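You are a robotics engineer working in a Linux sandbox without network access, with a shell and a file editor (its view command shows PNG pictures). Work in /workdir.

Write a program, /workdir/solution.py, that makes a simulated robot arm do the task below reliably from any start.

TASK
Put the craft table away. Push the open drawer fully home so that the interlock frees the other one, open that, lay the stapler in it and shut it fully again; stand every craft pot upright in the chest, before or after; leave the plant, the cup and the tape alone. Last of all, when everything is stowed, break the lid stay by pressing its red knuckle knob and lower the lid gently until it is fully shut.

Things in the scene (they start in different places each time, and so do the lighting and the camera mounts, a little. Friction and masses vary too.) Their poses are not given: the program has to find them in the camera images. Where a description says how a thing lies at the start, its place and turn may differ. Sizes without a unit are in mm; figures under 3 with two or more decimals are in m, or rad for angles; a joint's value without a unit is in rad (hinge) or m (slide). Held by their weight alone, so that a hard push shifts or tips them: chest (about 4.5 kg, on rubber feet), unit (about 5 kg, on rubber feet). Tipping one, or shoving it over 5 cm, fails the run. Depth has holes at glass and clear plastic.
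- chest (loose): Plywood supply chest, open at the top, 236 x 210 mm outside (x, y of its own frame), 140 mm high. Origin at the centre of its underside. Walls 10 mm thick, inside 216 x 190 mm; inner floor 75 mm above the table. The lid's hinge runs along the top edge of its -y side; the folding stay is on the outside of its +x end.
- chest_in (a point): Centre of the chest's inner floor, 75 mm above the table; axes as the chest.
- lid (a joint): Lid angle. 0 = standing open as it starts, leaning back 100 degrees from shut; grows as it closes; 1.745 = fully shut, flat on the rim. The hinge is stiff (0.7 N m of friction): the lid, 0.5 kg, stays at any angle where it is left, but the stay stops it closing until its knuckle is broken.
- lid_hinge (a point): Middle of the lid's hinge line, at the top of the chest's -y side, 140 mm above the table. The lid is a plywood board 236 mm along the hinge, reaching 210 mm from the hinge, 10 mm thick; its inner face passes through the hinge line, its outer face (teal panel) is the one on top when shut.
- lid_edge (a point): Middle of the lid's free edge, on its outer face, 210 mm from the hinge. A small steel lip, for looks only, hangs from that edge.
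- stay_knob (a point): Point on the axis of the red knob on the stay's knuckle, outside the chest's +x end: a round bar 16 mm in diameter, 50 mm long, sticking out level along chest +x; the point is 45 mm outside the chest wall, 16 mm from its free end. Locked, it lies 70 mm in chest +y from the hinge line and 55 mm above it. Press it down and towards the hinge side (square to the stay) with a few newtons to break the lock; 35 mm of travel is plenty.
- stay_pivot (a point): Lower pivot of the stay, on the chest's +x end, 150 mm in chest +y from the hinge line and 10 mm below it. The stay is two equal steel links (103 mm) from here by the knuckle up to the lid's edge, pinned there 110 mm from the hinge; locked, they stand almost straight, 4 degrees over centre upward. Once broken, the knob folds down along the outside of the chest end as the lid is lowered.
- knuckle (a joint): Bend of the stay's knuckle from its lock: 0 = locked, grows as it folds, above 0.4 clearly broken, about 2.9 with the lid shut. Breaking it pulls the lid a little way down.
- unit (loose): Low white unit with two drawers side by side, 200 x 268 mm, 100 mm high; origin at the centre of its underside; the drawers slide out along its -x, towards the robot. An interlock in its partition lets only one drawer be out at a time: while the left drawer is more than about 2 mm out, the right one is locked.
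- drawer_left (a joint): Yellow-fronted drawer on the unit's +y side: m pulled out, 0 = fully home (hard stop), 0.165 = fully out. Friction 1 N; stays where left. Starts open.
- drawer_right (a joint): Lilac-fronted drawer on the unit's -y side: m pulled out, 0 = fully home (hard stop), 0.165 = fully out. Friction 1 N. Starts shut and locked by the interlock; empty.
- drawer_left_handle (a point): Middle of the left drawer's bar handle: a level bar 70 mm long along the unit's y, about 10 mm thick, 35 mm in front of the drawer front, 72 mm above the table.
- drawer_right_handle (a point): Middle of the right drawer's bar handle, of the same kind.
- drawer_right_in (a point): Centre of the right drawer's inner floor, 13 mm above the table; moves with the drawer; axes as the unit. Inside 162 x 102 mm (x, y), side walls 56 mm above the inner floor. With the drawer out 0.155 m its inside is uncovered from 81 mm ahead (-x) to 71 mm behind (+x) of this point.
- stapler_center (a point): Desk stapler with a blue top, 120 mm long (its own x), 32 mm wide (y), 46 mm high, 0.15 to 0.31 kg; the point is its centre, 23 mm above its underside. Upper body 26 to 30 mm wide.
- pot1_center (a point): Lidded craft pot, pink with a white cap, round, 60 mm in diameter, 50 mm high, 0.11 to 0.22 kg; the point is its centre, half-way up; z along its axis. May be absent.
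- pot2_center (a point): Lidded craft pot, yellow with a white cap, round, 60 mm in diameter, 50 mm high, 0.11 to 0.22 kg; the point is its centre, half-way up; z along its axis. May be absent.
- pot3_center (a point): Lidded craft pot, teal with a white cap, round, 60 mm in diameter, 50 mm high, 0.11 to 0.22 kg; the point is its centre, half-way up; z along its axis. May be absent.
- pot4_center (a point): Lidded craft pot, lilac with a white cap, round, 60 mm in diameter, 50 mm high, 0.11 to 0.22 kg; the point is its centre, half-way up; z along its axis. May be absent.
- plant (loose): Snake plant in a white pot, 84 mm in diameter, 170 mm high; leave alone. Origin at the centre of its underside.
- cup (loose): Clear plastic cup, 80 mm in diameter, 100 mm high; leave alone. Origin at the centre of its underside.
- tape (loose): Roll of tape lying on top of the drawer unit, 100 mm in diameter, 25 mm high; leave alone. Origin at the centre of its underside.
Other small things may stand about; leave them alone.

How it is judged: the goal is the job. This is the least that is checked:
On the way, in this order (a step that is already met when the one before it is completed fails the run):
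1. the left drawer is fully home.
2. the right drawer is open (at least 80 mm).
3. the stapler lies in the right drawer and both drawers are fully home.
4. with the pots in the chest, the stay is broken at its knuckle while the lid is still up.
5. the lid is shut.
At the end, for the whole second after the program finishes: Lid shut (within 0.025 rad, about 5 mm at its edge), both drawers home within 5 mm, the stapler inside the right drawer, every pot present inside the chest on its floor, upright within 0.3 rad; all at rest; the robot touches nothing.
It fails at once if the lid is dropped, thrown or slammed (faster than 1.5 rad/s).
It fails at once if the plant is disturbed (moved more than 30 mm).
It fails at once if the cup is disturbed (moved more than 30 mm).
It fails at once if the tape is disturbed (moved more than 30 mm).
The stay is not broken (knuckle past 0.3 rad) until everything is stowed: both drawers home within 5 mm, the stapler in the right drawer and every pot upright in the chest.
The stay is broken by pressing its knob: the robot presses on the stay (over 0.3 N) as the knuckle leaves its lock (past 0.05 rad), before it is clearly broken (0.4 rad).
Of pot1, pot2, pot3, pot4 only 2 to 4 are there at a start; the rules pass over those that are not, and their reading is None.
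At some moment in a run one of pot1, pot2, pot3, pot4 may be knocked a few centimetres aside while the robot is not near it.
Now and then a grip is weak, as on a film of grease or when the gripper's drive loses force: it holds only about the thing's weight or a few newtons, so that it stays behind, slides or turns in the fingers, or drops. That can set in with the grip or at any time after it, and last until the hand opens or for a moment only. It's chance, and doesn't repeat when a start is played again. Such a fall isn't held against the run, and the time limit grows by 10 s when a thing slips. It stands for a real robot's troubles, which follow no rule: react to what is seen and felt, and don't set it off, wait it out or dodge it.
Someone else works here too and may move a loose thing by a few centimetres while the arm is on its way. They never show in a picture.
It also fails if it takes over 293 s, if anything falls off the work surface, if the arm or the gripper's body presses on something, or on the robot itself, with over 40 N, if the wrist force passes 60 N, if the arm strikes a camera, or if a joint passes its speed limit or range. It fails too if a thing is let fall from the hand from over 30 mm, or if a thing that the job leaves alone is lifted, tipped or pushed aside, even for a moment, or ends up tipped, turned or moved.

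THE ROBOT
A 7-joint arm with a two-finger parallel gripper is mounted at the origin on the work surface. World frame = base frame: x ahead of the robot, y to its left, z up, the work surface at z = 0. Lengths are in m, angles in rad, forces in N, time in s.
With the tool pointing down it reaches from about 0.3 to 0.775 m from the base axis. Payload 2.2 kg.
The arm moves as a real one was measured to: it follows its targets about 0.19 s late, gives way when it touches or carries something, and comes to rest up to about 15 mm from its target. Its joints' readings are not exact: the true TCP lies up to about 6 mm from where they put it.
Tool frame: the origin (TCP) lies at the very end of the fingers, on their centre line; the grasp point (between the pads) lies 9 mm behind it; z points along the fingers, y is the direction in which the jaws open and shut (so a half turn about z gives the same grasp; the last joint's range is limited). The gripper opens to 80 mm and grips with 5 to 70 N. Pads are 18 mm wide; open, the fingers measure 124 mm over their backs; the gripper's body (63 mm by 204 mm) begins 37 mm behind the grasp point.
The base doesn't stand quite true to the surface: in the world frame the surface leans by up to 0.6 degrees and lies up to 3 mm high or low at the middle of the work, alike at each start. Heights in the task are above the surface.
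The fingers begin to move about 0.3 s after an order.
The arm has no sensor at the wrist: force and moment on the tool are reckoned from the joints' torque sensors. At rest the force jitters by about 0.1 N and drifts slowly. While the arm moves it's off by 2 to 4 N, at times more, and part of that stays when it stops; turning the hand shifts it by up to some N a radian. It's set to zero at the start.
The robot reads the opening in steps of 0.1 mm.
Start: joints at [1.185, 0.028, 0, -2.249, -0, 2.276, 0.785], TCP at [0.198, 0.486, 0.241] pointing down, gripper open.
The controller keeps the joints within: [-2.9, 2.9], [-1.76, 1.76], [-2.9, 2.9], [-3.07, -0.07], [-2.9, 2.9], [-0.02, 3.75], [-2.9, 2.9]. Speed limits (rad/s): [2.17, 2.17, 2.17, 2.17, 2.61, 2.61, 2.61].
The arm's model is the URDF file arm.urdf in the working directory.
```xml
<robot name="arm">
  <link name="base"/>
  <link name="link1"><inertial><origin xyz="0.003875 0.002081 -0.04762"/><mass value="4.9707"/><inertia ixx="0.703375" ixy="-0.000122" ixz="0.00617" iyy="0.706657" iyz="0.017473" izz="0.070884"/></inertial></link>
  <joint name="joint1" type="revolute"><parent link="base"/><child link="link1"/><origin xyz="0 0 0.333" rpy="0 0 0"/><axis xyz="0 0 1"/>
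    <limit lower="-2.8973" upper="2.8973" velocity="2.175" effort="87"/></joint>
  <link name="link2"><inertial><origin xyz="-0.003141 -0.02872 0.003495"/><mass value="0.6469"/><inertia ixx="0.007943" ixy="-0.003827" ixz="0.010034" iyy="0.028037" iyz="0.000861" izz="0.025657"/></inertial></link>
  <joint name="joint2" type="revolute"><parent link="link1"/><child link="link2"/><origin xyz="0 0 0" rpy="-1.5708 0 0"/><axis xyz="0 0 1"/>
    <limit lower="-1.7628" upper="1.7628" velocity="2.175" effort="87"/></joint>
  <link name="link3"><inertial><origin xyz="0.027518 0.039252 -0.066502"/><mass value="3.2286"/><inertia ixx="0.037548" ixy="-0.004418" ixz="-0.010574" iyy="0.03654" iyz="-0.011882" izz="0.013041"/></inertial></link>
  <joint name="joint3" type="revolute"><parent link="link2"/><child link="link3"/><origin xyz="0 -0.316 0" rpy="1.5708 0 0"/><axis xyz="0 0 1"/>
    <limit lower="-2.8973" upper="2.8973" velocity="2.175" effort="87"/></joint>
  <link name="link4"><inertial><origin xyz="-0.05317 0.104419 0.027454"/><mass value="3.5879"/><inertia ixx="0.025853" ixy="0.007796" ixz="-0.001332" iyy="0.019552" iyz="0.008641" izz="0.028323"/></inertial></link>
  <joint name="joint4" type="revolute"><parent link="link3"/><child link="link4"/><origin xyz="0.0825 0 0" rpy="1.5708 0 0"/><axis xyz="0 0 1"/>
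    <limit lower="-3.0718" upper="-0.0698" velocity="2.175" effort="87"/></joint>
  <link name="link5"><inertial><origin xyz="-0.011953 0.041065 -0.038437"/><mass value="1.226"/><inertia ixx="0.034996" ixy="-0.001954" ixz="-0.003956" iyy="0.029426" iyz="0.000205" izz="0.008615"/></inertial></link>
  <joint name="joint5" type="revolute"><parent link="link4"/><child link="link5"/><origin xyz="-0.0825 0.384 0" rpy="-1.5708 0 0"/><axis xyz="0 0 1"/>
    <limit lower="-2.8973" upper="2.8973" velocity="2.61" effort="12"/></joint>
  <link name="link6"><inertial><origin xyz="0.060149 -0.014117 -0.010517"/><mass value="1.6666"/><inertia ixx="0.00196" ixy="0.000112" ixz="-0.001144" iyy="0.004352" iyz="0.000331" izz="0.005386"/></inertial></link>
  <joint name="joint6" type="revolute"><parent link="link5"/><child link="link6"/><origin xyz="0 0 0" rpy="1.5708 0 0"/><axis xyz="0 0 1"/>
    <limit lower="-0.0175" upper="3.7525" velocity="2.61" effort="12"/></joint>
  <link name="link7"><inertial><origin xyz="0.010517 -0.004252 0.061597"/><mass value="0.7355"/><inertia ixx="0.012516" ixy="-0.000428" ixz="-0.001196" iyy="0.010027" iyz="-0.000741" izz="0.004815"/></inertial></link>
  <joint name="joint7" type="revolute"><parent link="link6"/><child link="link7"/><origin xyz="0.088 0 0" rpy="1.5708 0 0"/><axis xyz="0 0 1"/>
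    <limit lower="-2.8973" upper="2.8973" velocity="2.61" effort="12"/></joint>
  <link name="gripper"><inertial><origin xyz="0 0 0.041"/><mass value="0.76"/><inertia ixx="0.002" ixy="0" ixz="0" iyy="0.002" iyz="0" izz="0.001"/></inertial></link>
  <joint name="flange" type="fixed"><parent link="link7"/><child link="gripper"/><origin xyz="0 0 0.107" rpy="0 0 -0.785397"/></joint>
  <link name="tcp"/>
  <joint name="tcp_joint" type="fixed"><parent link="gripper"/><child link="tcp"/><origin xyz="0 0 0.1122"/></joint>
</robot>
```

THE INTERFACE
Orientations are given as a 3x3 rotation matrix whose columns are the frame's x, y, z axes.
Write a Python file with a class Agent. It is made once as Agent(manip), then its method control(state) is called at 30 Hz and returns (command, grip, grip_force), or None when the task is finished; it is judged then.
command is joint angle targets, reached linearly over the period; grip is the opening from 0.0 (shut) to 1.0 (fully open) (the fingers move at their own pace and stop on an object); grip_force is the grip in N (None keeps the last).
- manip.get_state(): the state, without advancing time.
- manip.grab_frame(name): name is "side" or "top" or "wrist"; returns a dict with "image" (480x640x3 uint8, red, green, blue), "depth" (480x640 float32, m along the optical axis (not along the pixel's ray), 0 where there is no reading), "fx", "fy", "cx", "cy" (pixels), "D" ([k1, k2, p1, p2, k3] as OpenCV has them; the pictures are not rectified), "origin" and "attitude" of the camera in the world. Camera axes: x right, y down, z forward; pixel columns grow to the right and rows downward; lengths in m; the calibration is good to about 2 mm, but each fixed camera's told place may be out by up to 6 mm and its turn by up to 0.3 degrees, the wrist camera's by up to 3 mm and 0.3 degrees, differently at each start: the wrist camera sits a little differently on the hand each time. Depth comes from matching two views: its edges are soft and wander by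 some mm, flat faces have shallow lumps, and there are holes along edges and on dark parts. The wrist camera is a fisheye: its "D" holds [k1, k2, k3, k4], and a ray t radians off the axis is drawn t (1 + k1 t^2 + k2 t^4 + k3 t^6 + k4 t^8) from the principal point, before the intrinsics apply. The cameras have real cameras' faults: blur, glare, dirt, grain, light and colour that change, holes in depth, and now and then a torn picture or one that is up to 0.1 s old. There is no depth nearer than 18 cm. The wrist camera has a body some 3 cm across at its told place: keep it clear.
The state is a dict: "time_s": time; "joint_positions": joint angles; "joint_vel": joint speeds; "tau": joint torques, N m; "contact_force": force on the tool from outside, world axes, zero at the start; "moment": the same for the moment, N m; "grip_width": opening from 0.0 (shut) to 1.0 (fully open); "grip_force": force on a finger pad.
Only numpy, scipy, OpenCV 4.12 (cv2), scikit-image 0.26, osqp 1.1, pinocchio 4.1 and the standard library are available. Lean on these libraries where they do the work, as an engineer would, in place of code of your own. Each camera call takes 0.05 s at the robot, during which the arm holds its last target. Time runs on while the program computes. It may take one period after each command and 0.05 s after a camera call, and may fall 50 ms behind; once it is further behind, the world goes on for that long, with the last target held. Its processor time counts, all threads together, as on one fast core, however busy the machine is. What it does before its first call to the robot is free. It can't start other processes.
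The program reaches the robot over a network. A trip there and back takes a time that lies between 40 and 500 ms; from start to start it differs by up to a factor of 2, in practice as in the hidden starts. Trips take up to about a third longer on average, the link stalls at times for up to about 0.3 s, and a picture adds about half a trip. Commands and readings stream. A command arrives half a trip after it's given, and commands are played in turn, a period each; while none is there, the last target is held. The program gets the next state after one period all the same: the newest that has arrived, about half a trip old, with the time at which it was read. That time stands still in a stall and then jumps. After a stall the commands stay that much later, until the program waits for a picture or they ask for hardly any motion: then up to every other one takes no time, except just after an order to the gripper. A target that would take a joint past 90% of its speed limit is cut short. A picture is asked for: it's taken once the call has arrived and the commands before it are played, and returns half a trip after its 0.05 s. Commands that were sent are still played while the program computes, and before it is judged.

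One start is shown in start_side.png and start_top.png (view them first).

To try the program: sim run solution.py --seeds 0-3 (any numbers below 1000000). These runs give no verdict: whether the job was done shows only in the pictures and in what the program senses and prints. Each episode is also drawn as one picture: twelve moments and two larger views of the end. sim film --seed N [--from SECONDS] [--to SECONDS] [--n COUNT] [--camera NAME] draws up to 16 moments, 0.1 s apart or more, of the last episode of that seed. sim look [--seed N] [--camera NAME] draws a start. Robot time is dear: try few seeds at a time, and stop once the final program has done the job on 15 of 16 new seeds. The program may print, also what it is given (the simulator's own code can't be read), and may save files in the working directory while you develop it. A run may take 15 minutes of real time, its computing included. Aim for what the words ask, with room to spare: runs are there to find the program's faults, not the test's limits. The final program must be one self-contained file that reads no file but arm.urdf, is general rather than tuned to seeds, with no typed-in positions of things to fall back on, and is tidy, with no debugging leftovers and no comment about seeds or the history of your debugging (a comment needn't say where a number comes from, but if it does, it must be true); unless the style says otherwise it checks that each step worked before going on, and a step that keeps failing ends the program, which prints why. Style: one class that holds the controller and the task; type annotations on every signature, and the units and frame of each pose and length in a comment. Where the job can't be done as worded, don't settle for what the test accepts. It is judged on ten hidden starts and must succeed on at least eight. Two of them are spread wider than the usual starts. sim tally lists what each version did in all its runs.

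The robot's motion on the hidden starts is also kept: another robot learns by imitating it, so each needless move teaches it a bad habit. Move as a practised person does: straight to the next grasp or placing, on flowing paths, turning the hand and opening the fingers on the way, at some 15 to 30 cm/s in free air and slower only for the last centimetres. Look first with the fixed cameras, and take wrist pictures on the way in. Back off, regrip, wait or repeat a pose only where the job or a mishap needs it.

View /workdir/start_side.png

View /workdir/start_top.png

```bash
cd /workdir; ls -la; sim --help; sim run --help; sim look --help; sim film --help; nproc; free -g; python3 --version
```

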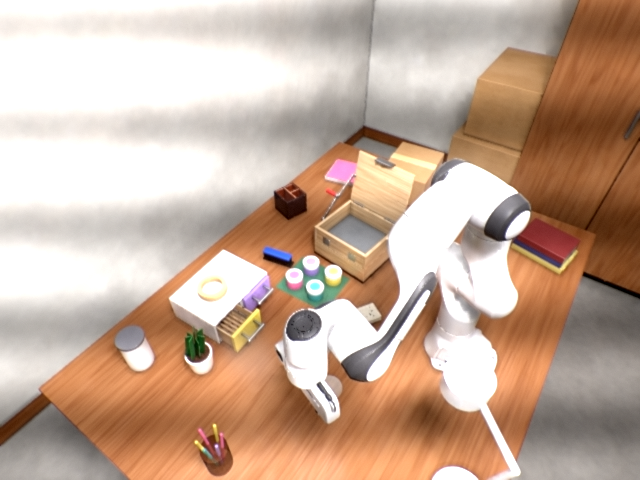

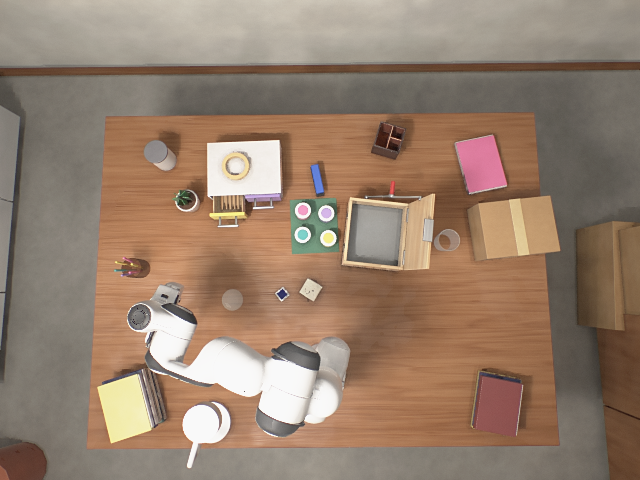

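```text
total 732
drwxr-xr-x  3 agent agent   4096 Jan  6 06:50 .
drwxr-xr-x 23 root  root    4096 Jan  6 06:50 ..
-rw-r--r--  1 agent agent   3571 Jan  1  1970 arm.urdf
drwxr-xr-x  2 agent agent   4096 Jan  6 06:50 pics
-rw-r--r--  1 agent agent 355050 Jan  1  1970 start_side.png
-rw-r--r--  1 agent agent 374342 Jan  1  1970 start_top.png
usage: sim [-h] {run,look,film,tally} ...

positional arguments:
  {run,look,film,tally}

options:
  -h, --help            show this help message and exit
usage: sim run [-h] [--seeds SEEDS] [--film] program

positional arguments:
  program

options:
  -h, --help     show this help message and exit
  --seeds SEEDS
  --film
usage: sim look [-h] [--seed SEED] [--camera CAMERA]

options:
  -h, --help       show this help message and exit
  --seed SEED
  --camera CAMERA
usage: sim film [-h] [--seed SEED] [--from START] [--to STOP] [--n N]
                [--camera CAMERA]

options:
  -h, --help       show this help message and exit
  --seed SEED
  --from START
  --to STOP
  --n N
  --camera CAMERA
4
               total        used        free      shared  buff/cache   available
Mem:               7           0           6           0           0           7
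Swap:              0           0           0
Python 3.13.15
```

```bash
cd /workdir; ls pics; for s in 1 2 3; do sim look --seed $s; done; sim look --seed 1 --camera wrist; ls pics; sim tally; python3 -c "import matplotlib; print('mpl')"; python3 -c "import mujoco"; pip list 2>/dev/null
```

```text
picture: /workdir/pics/look_1.png
picture: /workdir/pics/look_2.png
picture: /workdir/pics/look_3.png
picture: /workdir/pics/look_4.png
look_1.png
look_2.png
look_3.png
look_4.png
no runs yet
Traceback (most recent call last):
  File "<string>", line 1, in <module>
    import matplotlib; print('mpl')
    ^^^^^^^^^^^^^^^^^
ModuleNotFoundError: No module named 'matplotlib'
```

View /workdir/pics/look_1.png

View /workdir/pics/look_2.png

View /workdir/pics/look_4.png

```bash
cd /workdir; python3 -c "import mujoco; print(mujoco.__version__)"; python3 -c "import pinocchio, cv2, scipy; print(pinocchio.__version__)"
```

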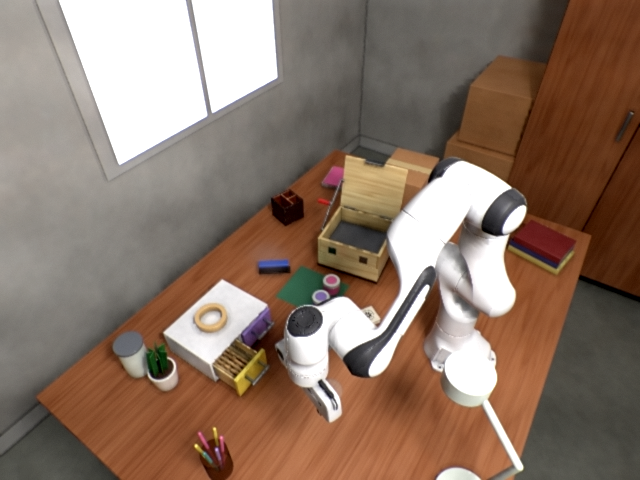

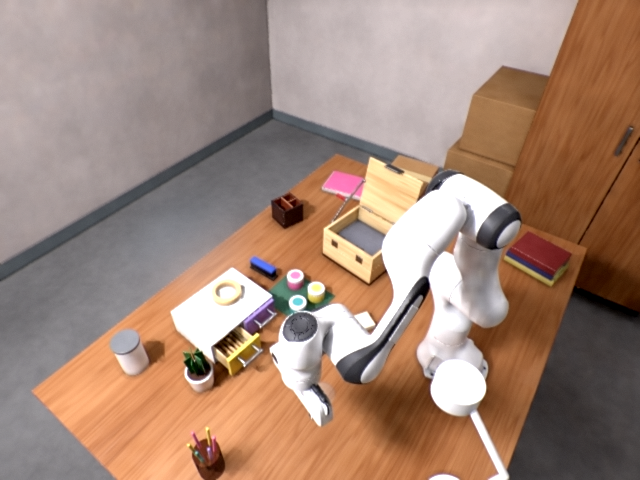

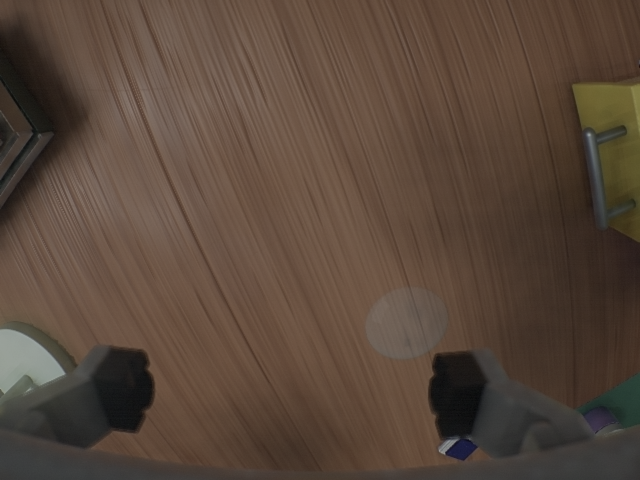

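```text
3.10.0
4.1.0
```

```bash
mkdir -p /workdir/dev /workdir/data; cd /workdir; cat > dev/grab.py <<'E'
import numpy as np, pickle, time, os
class Agent:
    def __init__(s, m):
        s.m=m; s.n=0
        out={'state':m.get_state()}
        for k in range(3):
            for c in ('top','side','wrist'):
                out[c,k]=m.grab_frame(c)
                print(c, m.get_state()['time_s'])
        i=len([f for f in os.listdir('/workdir/data') if f.startswith('start')])
        pickle.dump(out,open('/workdir/data/start%02d.pkl'%i,'wb'))
        print(out['state'])
        for c in ('top','side','wrist'):
            print(c,{k:v for k,v in out[c,0].items() if k not in('image','depth')})
    def control(s, st):
        s.n+=1
        print(st['time_s'])
        if s.n>3: return None
        return st['joint_positions'],1.0,20
E
time sim run dev/grab.py --seeds 0; ls data pics
for s in 4 5 6 7 8 9 10 11 12 13 14 15; do sim look --seed $s --camera top; done
```

```text
seed 0: ran (3.39 s)
  peaks (forces smoothed over 0.04 s; joint_speed as a share of its limit): {'wrist_N': 0.07, 'joint_speed': 0.0}
  printed:
    top 0.1583
    side 0.375
    wrist 0.575
    top 0.8083
    side 1.025
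    wrist 1.225
    top 1.4333
    side 1.65
    wrist 1.8833
    {'time_s': 0.0, 'joint_positions': array([ 1.18488704e+00,  2.84998626e-02,  1.24350091e-04, -2.25000105e+00,
           -4.32767491e-07,  2.27628071e+00,  7.85424351e-01]), 'joint_vel': array([-2.57982458e-03, -1.76847320e-03, -1.76791740e-03,  7.83326431e-05,
            1.64153572e-03,  3.75998198e-03,  2.26244124e-04]), 'tau': array([  0.1096485 , -29.20199533,   0.16039009,  21.25286607,
             0.48045884,   2.36838987,   0.04389409]), 'contact_force': array([0., 0., 0.]), 'moment': array([-0.00137955, -0.00089234, -0.00207506]), 'grip_force': 0.0, 'grip_width': 1.0005714285714284}
    top {'fx': 489.59, 'fy': 489.59, 'cx': 316.41, 'cy': 217.19, 'D': array([0., 0., 0., 0., 0.]), 'origin': array([0.262391  , 0.01722991, 1.84668567]), 'attitude': array([[-0.00732262, -0.987961  ,  0.15452973],
           [-0.99991714,  0.00559811, -0.01159196],
           [ 0.01058733, -0.15460181, -0.98792013]])}
    side {'fx': 436.26, 'fy': 435.13, 'cx': 310.1, 'cy': 241.93, 'D': array([-0.05142,  0.05377, -0.00019,  0.00067, -0.01749]), 'origin': array([-0.10732796,  0.88279604,  1.18115478]), 'attitude': array([[-0.80638756, -0.40690105,  0.42915108],
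           [-0.59109902,  0.531899  , -0.60637068],
           [ 0.01846784, -0.74264055, -0.66943554]])}
    wrist {'fx': 419.3, 'fy': 419.0, 'cx': 319.5, 'cy': 239.5, 'D': array([-0.012,  0.   ,  0.   ,  0.   ]), 'origin': array([0.22998003, 0.5482412 , 0.33197971]), 'attitude': array([[ 9.26583720e-01, -3.55650683e-01, -1.22291463e-01],
           [-3.76088564e-01, -8.76188587e-01, -3.01414917e-01],
           [ 4.80365816e-05,  3.25278576e-01, -9.45618235e-01]])}
    1.8833
    1.8917
    1.9583
    1.9917
seed 0 drawn, picture: /workdir/pics/film_1_0.png
1 run
data:
start00.pkl

pics:
film_1_0.png
look_1.png
look_2.png
look_3.png
look_4.png
picture: /workdir/pics/look_5.png
picture: /workdir/pics/look_6.png
picture: /workdir/pics/look_7.png
picture: /workdir/pics/look_8.png
picture: /workdir/pics/look_9.png
picture: /workdir/pics/look_10.png
picture: /workdir/pics/look_11.png
picture: /workdir/pics/look_12.png
picture: /workdir/pics/look_13.png
picture: /workdir/pics/look_14.png
picture: /workdir/pics/look_15.png
picture: /workdir/pics/look_16.png

real	0m23.170s
user	0m0.062s
sys	0m0.008s
```

```bash
cd /workdir; cat > dev/mont.py <<'E'
import cv2,sys,numpy as np
ims=[cv2.imread(f'pics/look_{i}.png')[90:370,110:560] for i in range(5,17)]
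cv2.imwrite('pics/m.png',np.vstack([np.hstack(ims[i*3:i*3+3]) for i in range(4)]))
E
python3 dev/mont.py; time sim run dev/grab.py --seeds 1-11 | grep -E "seed|origin"
```

View /workdir/pics/m.png

```text
seed 1: ran (2.92 s)
    top {'fx': 489.59, 'fy': 489.59, 'cx': 316.41, 'cy': 217.19, 'D': array([0., 0., 0., 0., 0.]), 'origin': array([0.24486278, 0.0280118 , 1.86762009]), 'attitude': array([[-0.01994229, -0.9868775 ,  0.16023456],
    side {'fx': 436.26, 'fy': 435.13, 'cx': 310.1, 'cy': 241.93, 'D': array([-0.05142,  0.05377, -0.00019,  0.00067, -0.01749]), 'origin': array([-0.10777643,  0.89726799,  1.19542908]), 'attitude': array([[-0.82425571, -0.37428199,  0.42487117],
    wrist {'fx': 419.3, 'fy': 419.0, 'cx': 319.5, 'cy': 239.5, 'D': array([-0.012,  0.   ,  0.   ,  0.   ]), 'origin': array([0.22997939, 0.54824156, 0.33198028]), 'attitude': array([[ 9.26583756e-01, -3.55650622e-01, -1.22291366e-01],
seed 2: ran (3.11 s)
    top {'fx': 489.59, 'fy': 489.59, 'cx': 316.41, 'cy': 217.19, 'D': array([0., 0., 0., 0., 0.]), 'origin': array([0.25628664, 0.04501926, 1.87277227]), 'attitude': array([[ 0.0144449 , -0.98725763,  0.15847308],
    side {'fx': 436.26, 'fy': 435.13, 'cx': 310.1, 'cy': 241.93, 'D': array([-0.05142,  0.05377, -0.00019,  0.00067, -0.01749]), 'origin': array([-0.11152596,  0.90141593,  1.2171415 ]), 'attitude': array([[-0.80986562, -0.39768197,  0.4312386 ],
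    wrist {'fx': 419.3, 'fy': 419.0, 'cx': 319.5, 'cy': 239.5, 'D': array([-0.012,  0.   ,  0.   ,  0.   ]), 'origin': array([0.22997666, 0.54824182, 0.33198003]), 'attitude': array([[ 9.26583720e-01, -3.55650683e-01, -1.22291463e-01],
seed 3: ran (3.12 s)
    top {'fx': 489.59, 'fy': 489.59, 'cx': 316.41, 'cy': 217.19, 'D': array([0., 0., 0., 0., 0.]), 'origin': array([0.2693153 , 0.02823099, 1.87386381]), 'attitude': array([[ 0.02322118, -0.99035788,  0.13657252],
    side {'fx': 436.26, 'fy': 435.13, 'cx': 310.1, 'cy': 241.93, 'D': array([-0.05142,  0.05377, -0.00019,  0.00067, -0.01749]), 'origin': array([-0.12778212,  0.90665603,  1.18159084]), 'attitude': array([[-0.81514721, -0.38578128,  0.43209702],
    wrist {'fx': 419.3, 'fy': 419.0, 'cx': 319.5, 'cy': 239.5, 'D': array([-0.012,  0.   ,  0.   ,  0.   ]), 'origin': array([0.22997917, 0.54824149, 0.33198032]), 'attitude': array([[ 9.26583488e-01, -3.55651251e-01, -1.22291570e-01],
seed 4: ran (3.58 s)
    top {'fx': 489.59, 'fy': 489.59, 'cx': 316.41, 'cy': 217.19, 'D': array([0., 0., 0., 0., 0.]), 'origin': array([0.2459152 , 0.01494334, 1.87114054]), 'attitude': array([[ 1.18982114e-02, -9.86808147e-01,  1.61456230e-01],
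    side {'fx': 436.26, 'fy': 435.13, 'cx': 310.1, 'cy': 241.93, 'D': array([-0.05142,  0.05377, -0.00019,  0.00067, -0.01749]), 'origin': array([-0.09215876,  0.87027129,  1.2102583 ]), 'attitude': array([[-0.82629311, -0.39108517,  0.4053296 ],
    wrist {'fx': 419.3, 'fy': 419.0, 'cx': 319.5, 'cy': 239.5, 'D': array([-0.012,  0.   ,  0.   ,  0.   ]), 'origin': array([0.22998032, 0.54824141, 0.33198043]), 'attitude': array([[ 9.26583620e-01, -3.55650970e-01, -1.22291389e-01],
seed 5: ran (3.08 s)
    top {'fx': 489.59, 'fy': 489.59, 'cx': 316.41, 'cy': 217.19, 'D': array([0., 0., 0., 0., 0.]), 'origin': array([0.25482557, 0.03976525, 1.85857471]), 'attitude': array([[-0.01611272, -0.98830197,  0.15165616],
    side {'fx': 436.26, 'fy': 435.13, 'cx': 310.1, 'cy': 241.93, 'D': array([-0.05142,  0.05377, -0.00019,  0.00067, -0.01749]), 'origin': array([-0.12475707,  0.89401135,  1.20088895]), 'attitude': array([[-0.82201829, -0.36694215,  0.43547604],
    wrist {'fx': 419.3, 'fy': 419.0, 'cx': 319.5, 'cy': 239.5, 'D': array([-0.012,  0.   ,  0.   ,  0.   ]), 'origin': array([0.22997697, 0.54824159, 0.33197976]), 'attitude': array([[ 9.26583620e-01, -3.55650970e-01, -1.22291389e-01],
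seed 6: ran (2.98 s)
    top {'fx': 489.59, 'fy': 489.59, 'cx': 316.41, 'cy': 217.19, 'D': array([0., 0., 0., 0., 0.]), 'origin': array([0.28198949, 0.0137929 , 1.8612714 ]), 'attitude': array([[ 0.01263894, -0.98951018,  0.14390921],
    side {'fx': 436.26, 'fy': 435.13, 'cx': 310.1, 'cy': 241.93, 'D': array([-0.05142,  0.05377, -0.00019,  0.00067, -0.01749]), 'origin': array([-0.10718996,  0.88349031,  1.19441017]), 'attitude': array([[-0.81268309, -0.40031803,  0.42342846],
    wrist {'fx': 419.3, 'fy': 419.0, 'cx': 319.5, 'cy': 239.5, 'D': array([-0.012,  0.   ,  0.   ,  0.   ]), 'origin': array([0.22997953, 0.54824154, 0.33198051]), 'attitude': array([[ 9.26583638e-01, -3.55650866e-01, -1.22291554e-01],
seed 7: ran (3.39 s)
    top {'fx': 489.59, 'fy': 489.59, 'cx': 316.41, 'cy': 217.19, 'D': array([0., 0., 0., 0., 0.]), 'origin': array([0.24167592, 0.01842582, 1.85172774]), 'attitude': array([[ 0.02956249, -0.98596366,  0.16432202],
    side {'fx': 436.26, 'fy': 435.13, 'cx': 310.1, 'cy': 241.93, 'D': array([-0.05142,  0.05377, -0.00019,  0.00067, -0.01749]), 'origin': array([-0.12579044,  0.87874051,  1.2016124 ]), 'attitude': array([[-0.81650643, -0.3853853 ,  0.42987838],
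    wrist {'fx': 419.3, 'fy': 419.0, 'cx': 319.5, 'cy': 239.5, 'D': array([-0.012,  0.   ,  0.   ,  0.   ]), 'origin': array([0.2299802 , 0.54824194, 0.33198159]), 'attitude': array([[ 9.26583617e-01, -3.55650968e-01, -1.22291415e-01],
seed 8: ran (3.83 s)
    top {'fx': 489.59, 'fy': 489.59, 'cx': 316.41, 'cy': 217.19, 'D': array([0., 0., 0., 0., 0.]), 'origin': array([0.27682004, 0.03643433, 1.86344523]), 'attitude': array([[ 0.02276401, -0.9894137 ,  0.14332593],
    side {'fx': 436.26, 'fy': 435.13, 'cx': 310.1, 'cy': 241.93, 'D': array([-0.05142,  0.05377, -0.00019,  0.00067, -0.01749]), 'origin': array([-0.09277293,  0.88483319,  1.21975529]), 'attitude': array([[-0.8193478 , -0.39324286,  0.41716811],
    wrist {'fx': 419.3, 'fy': 419.0, 'cx': 319.5, 'cy': 239.5, 'D': array([-0.012,  0.   ,  0.   ,  0.   ]), 'origin': array([0.2299765 , 0.54824211, 0.33198074]), 'attitude': array([[ 9.26583579e-01, -3.55651011e-01, -1.22291577e-01],
seed 9: ran (3.23 s)
    top {'fx': 489.59, 'fy': 489.59, 'cx': 316.41, 'cy': 217.19, 'D': array([0., 0., 0., 0., 0.]), 'origin': array([0.25522374, 0.02736306, 1.87232973]), 'attitude': array([[-0.0269089 , -0.98659026,  0.16098315],
    side {'fx': 436.26, 'fy': 435.13, 'cx': 310.1, 'cy': 241.93, 'D': array([-0.05142,  0.05377, -0.00019,  0.00067, -0.01749]), 'origin': array([-0.09423845,  0.89955224,  1.20367267]), 'attitude': array([[-0.80422442, -0.41626169,  0.42420431],
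    wrist {'fx': 419.3, 'fy': 419.0, 'cx': 319.5, 'cy': 239.5, 'D': array([-0.012,  0.   ,  0.   ,  0.   ]), 'origin': array([0.229978  , 0.54824079, 0.33197823]), 'attitude': array([[ 9.26583617e-01, -3.55650968e-01, -1.22291415e-01],
seed 10: ran (3.13 s)
    top {'fx': 489.59, 'fy': 489.59, 'cx': 316.41, 'cy': 217.19, 'D': array([0., 0., 0., 0., 0.]), 'origin': array([0.28165857, 0.01839754, 1.87803915]), 'attitude': array([[ 0.02416401, -0.99158404,  0.1271896 ],
    side {'fx': 436.26, 'fy': 435.13, 'cx': 310.1, 'cy': 241.93, 'D': array([-0.05142,  0.05377, -0.00019,  0.00067, -0.01749]), 'origin': array([-0.09030384,  0.90203241,  1.21998296]), 'attitude': array([[-0.8110757 , -0.41225498,  0.41497234],
    wrist {'fx': 419.3, 'fy': 419.0, 'cx': 319.5, 'cy': 239.5, 'D': array([-0.012,  0.   ,  0.   ,  0.   ]), 'origin': array([0.22997948, 0.54824113, 0.33197945]), 'attitude': array([[ 9.26583728e-01, -3.55650658e-01, -1.22291473e-01],
seed 11: ran (3.19 s)
    top {'fx': 489.59, 'fy': 489.59, 'cx': 316.41, 'cy': 217.19, 'D': array([0., 0., 0., 0., 0.]), 'origin': array([0.25181318, 0.01997479, 1.87826267]), 'attitude': array([[-5.93987385e-03, -9.88070784e-01,  1.53885815e-01],
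    side {'fx': 436.26, 'fy': 435.13, 'cx': 310.1, 'cy': 241.93, 'D': array([-0.05142,  0.05377, -0.00019,  0.00067, -0.01749]), 'origin': array([-0.10062742,  0.88113757,  1.2237334 ]), 'attitude': array([[-0.81887516, -0.40009911,  0.41153878],
    wrist {'fx': 419.3, 'fy': 419.0, 'cx': 319.5, 'cy': 239.5, 'D': array([-0.012,  0.   ,  0.   ,  0.   ]), 'origin': array([0.22997745, 0.54824198, 0.33198089]), 'attitude': array([[ 9.26583572e-01, -3.55651049e-01, -1.22291523e-01],
seed 1 drawn, picture: /workdir/pics/film_12_1.png
seed 2 drawn, picture: /workdir/pics/film_12_2.png
seed 3 drawn, picture: /workdir/pics/film_12_3.png
seed 4 drawn, picture: /workdir/pics/film_12_4.png
seed 5 drawn, picture: /workdir/pics/film_12_5.png
seed 6 drawn, picture: /workdir/pics/film_12_6.png
seed 7 drawn, picture: /workdir/pics/film_12_7.png
seed 8 drawn, picture: /workdir/pics/film_12_8.png
seed 9 drawn, picture: /workdir/pics/film_12_9.png
seed 10 drawn, picture: /workdir/pics/film_12_10.png
seed 11 drawn, picture: /workdir/pics/film_12_11.png

real	0m56.958s
user	0m0.040s
sys	0m0.014s
```

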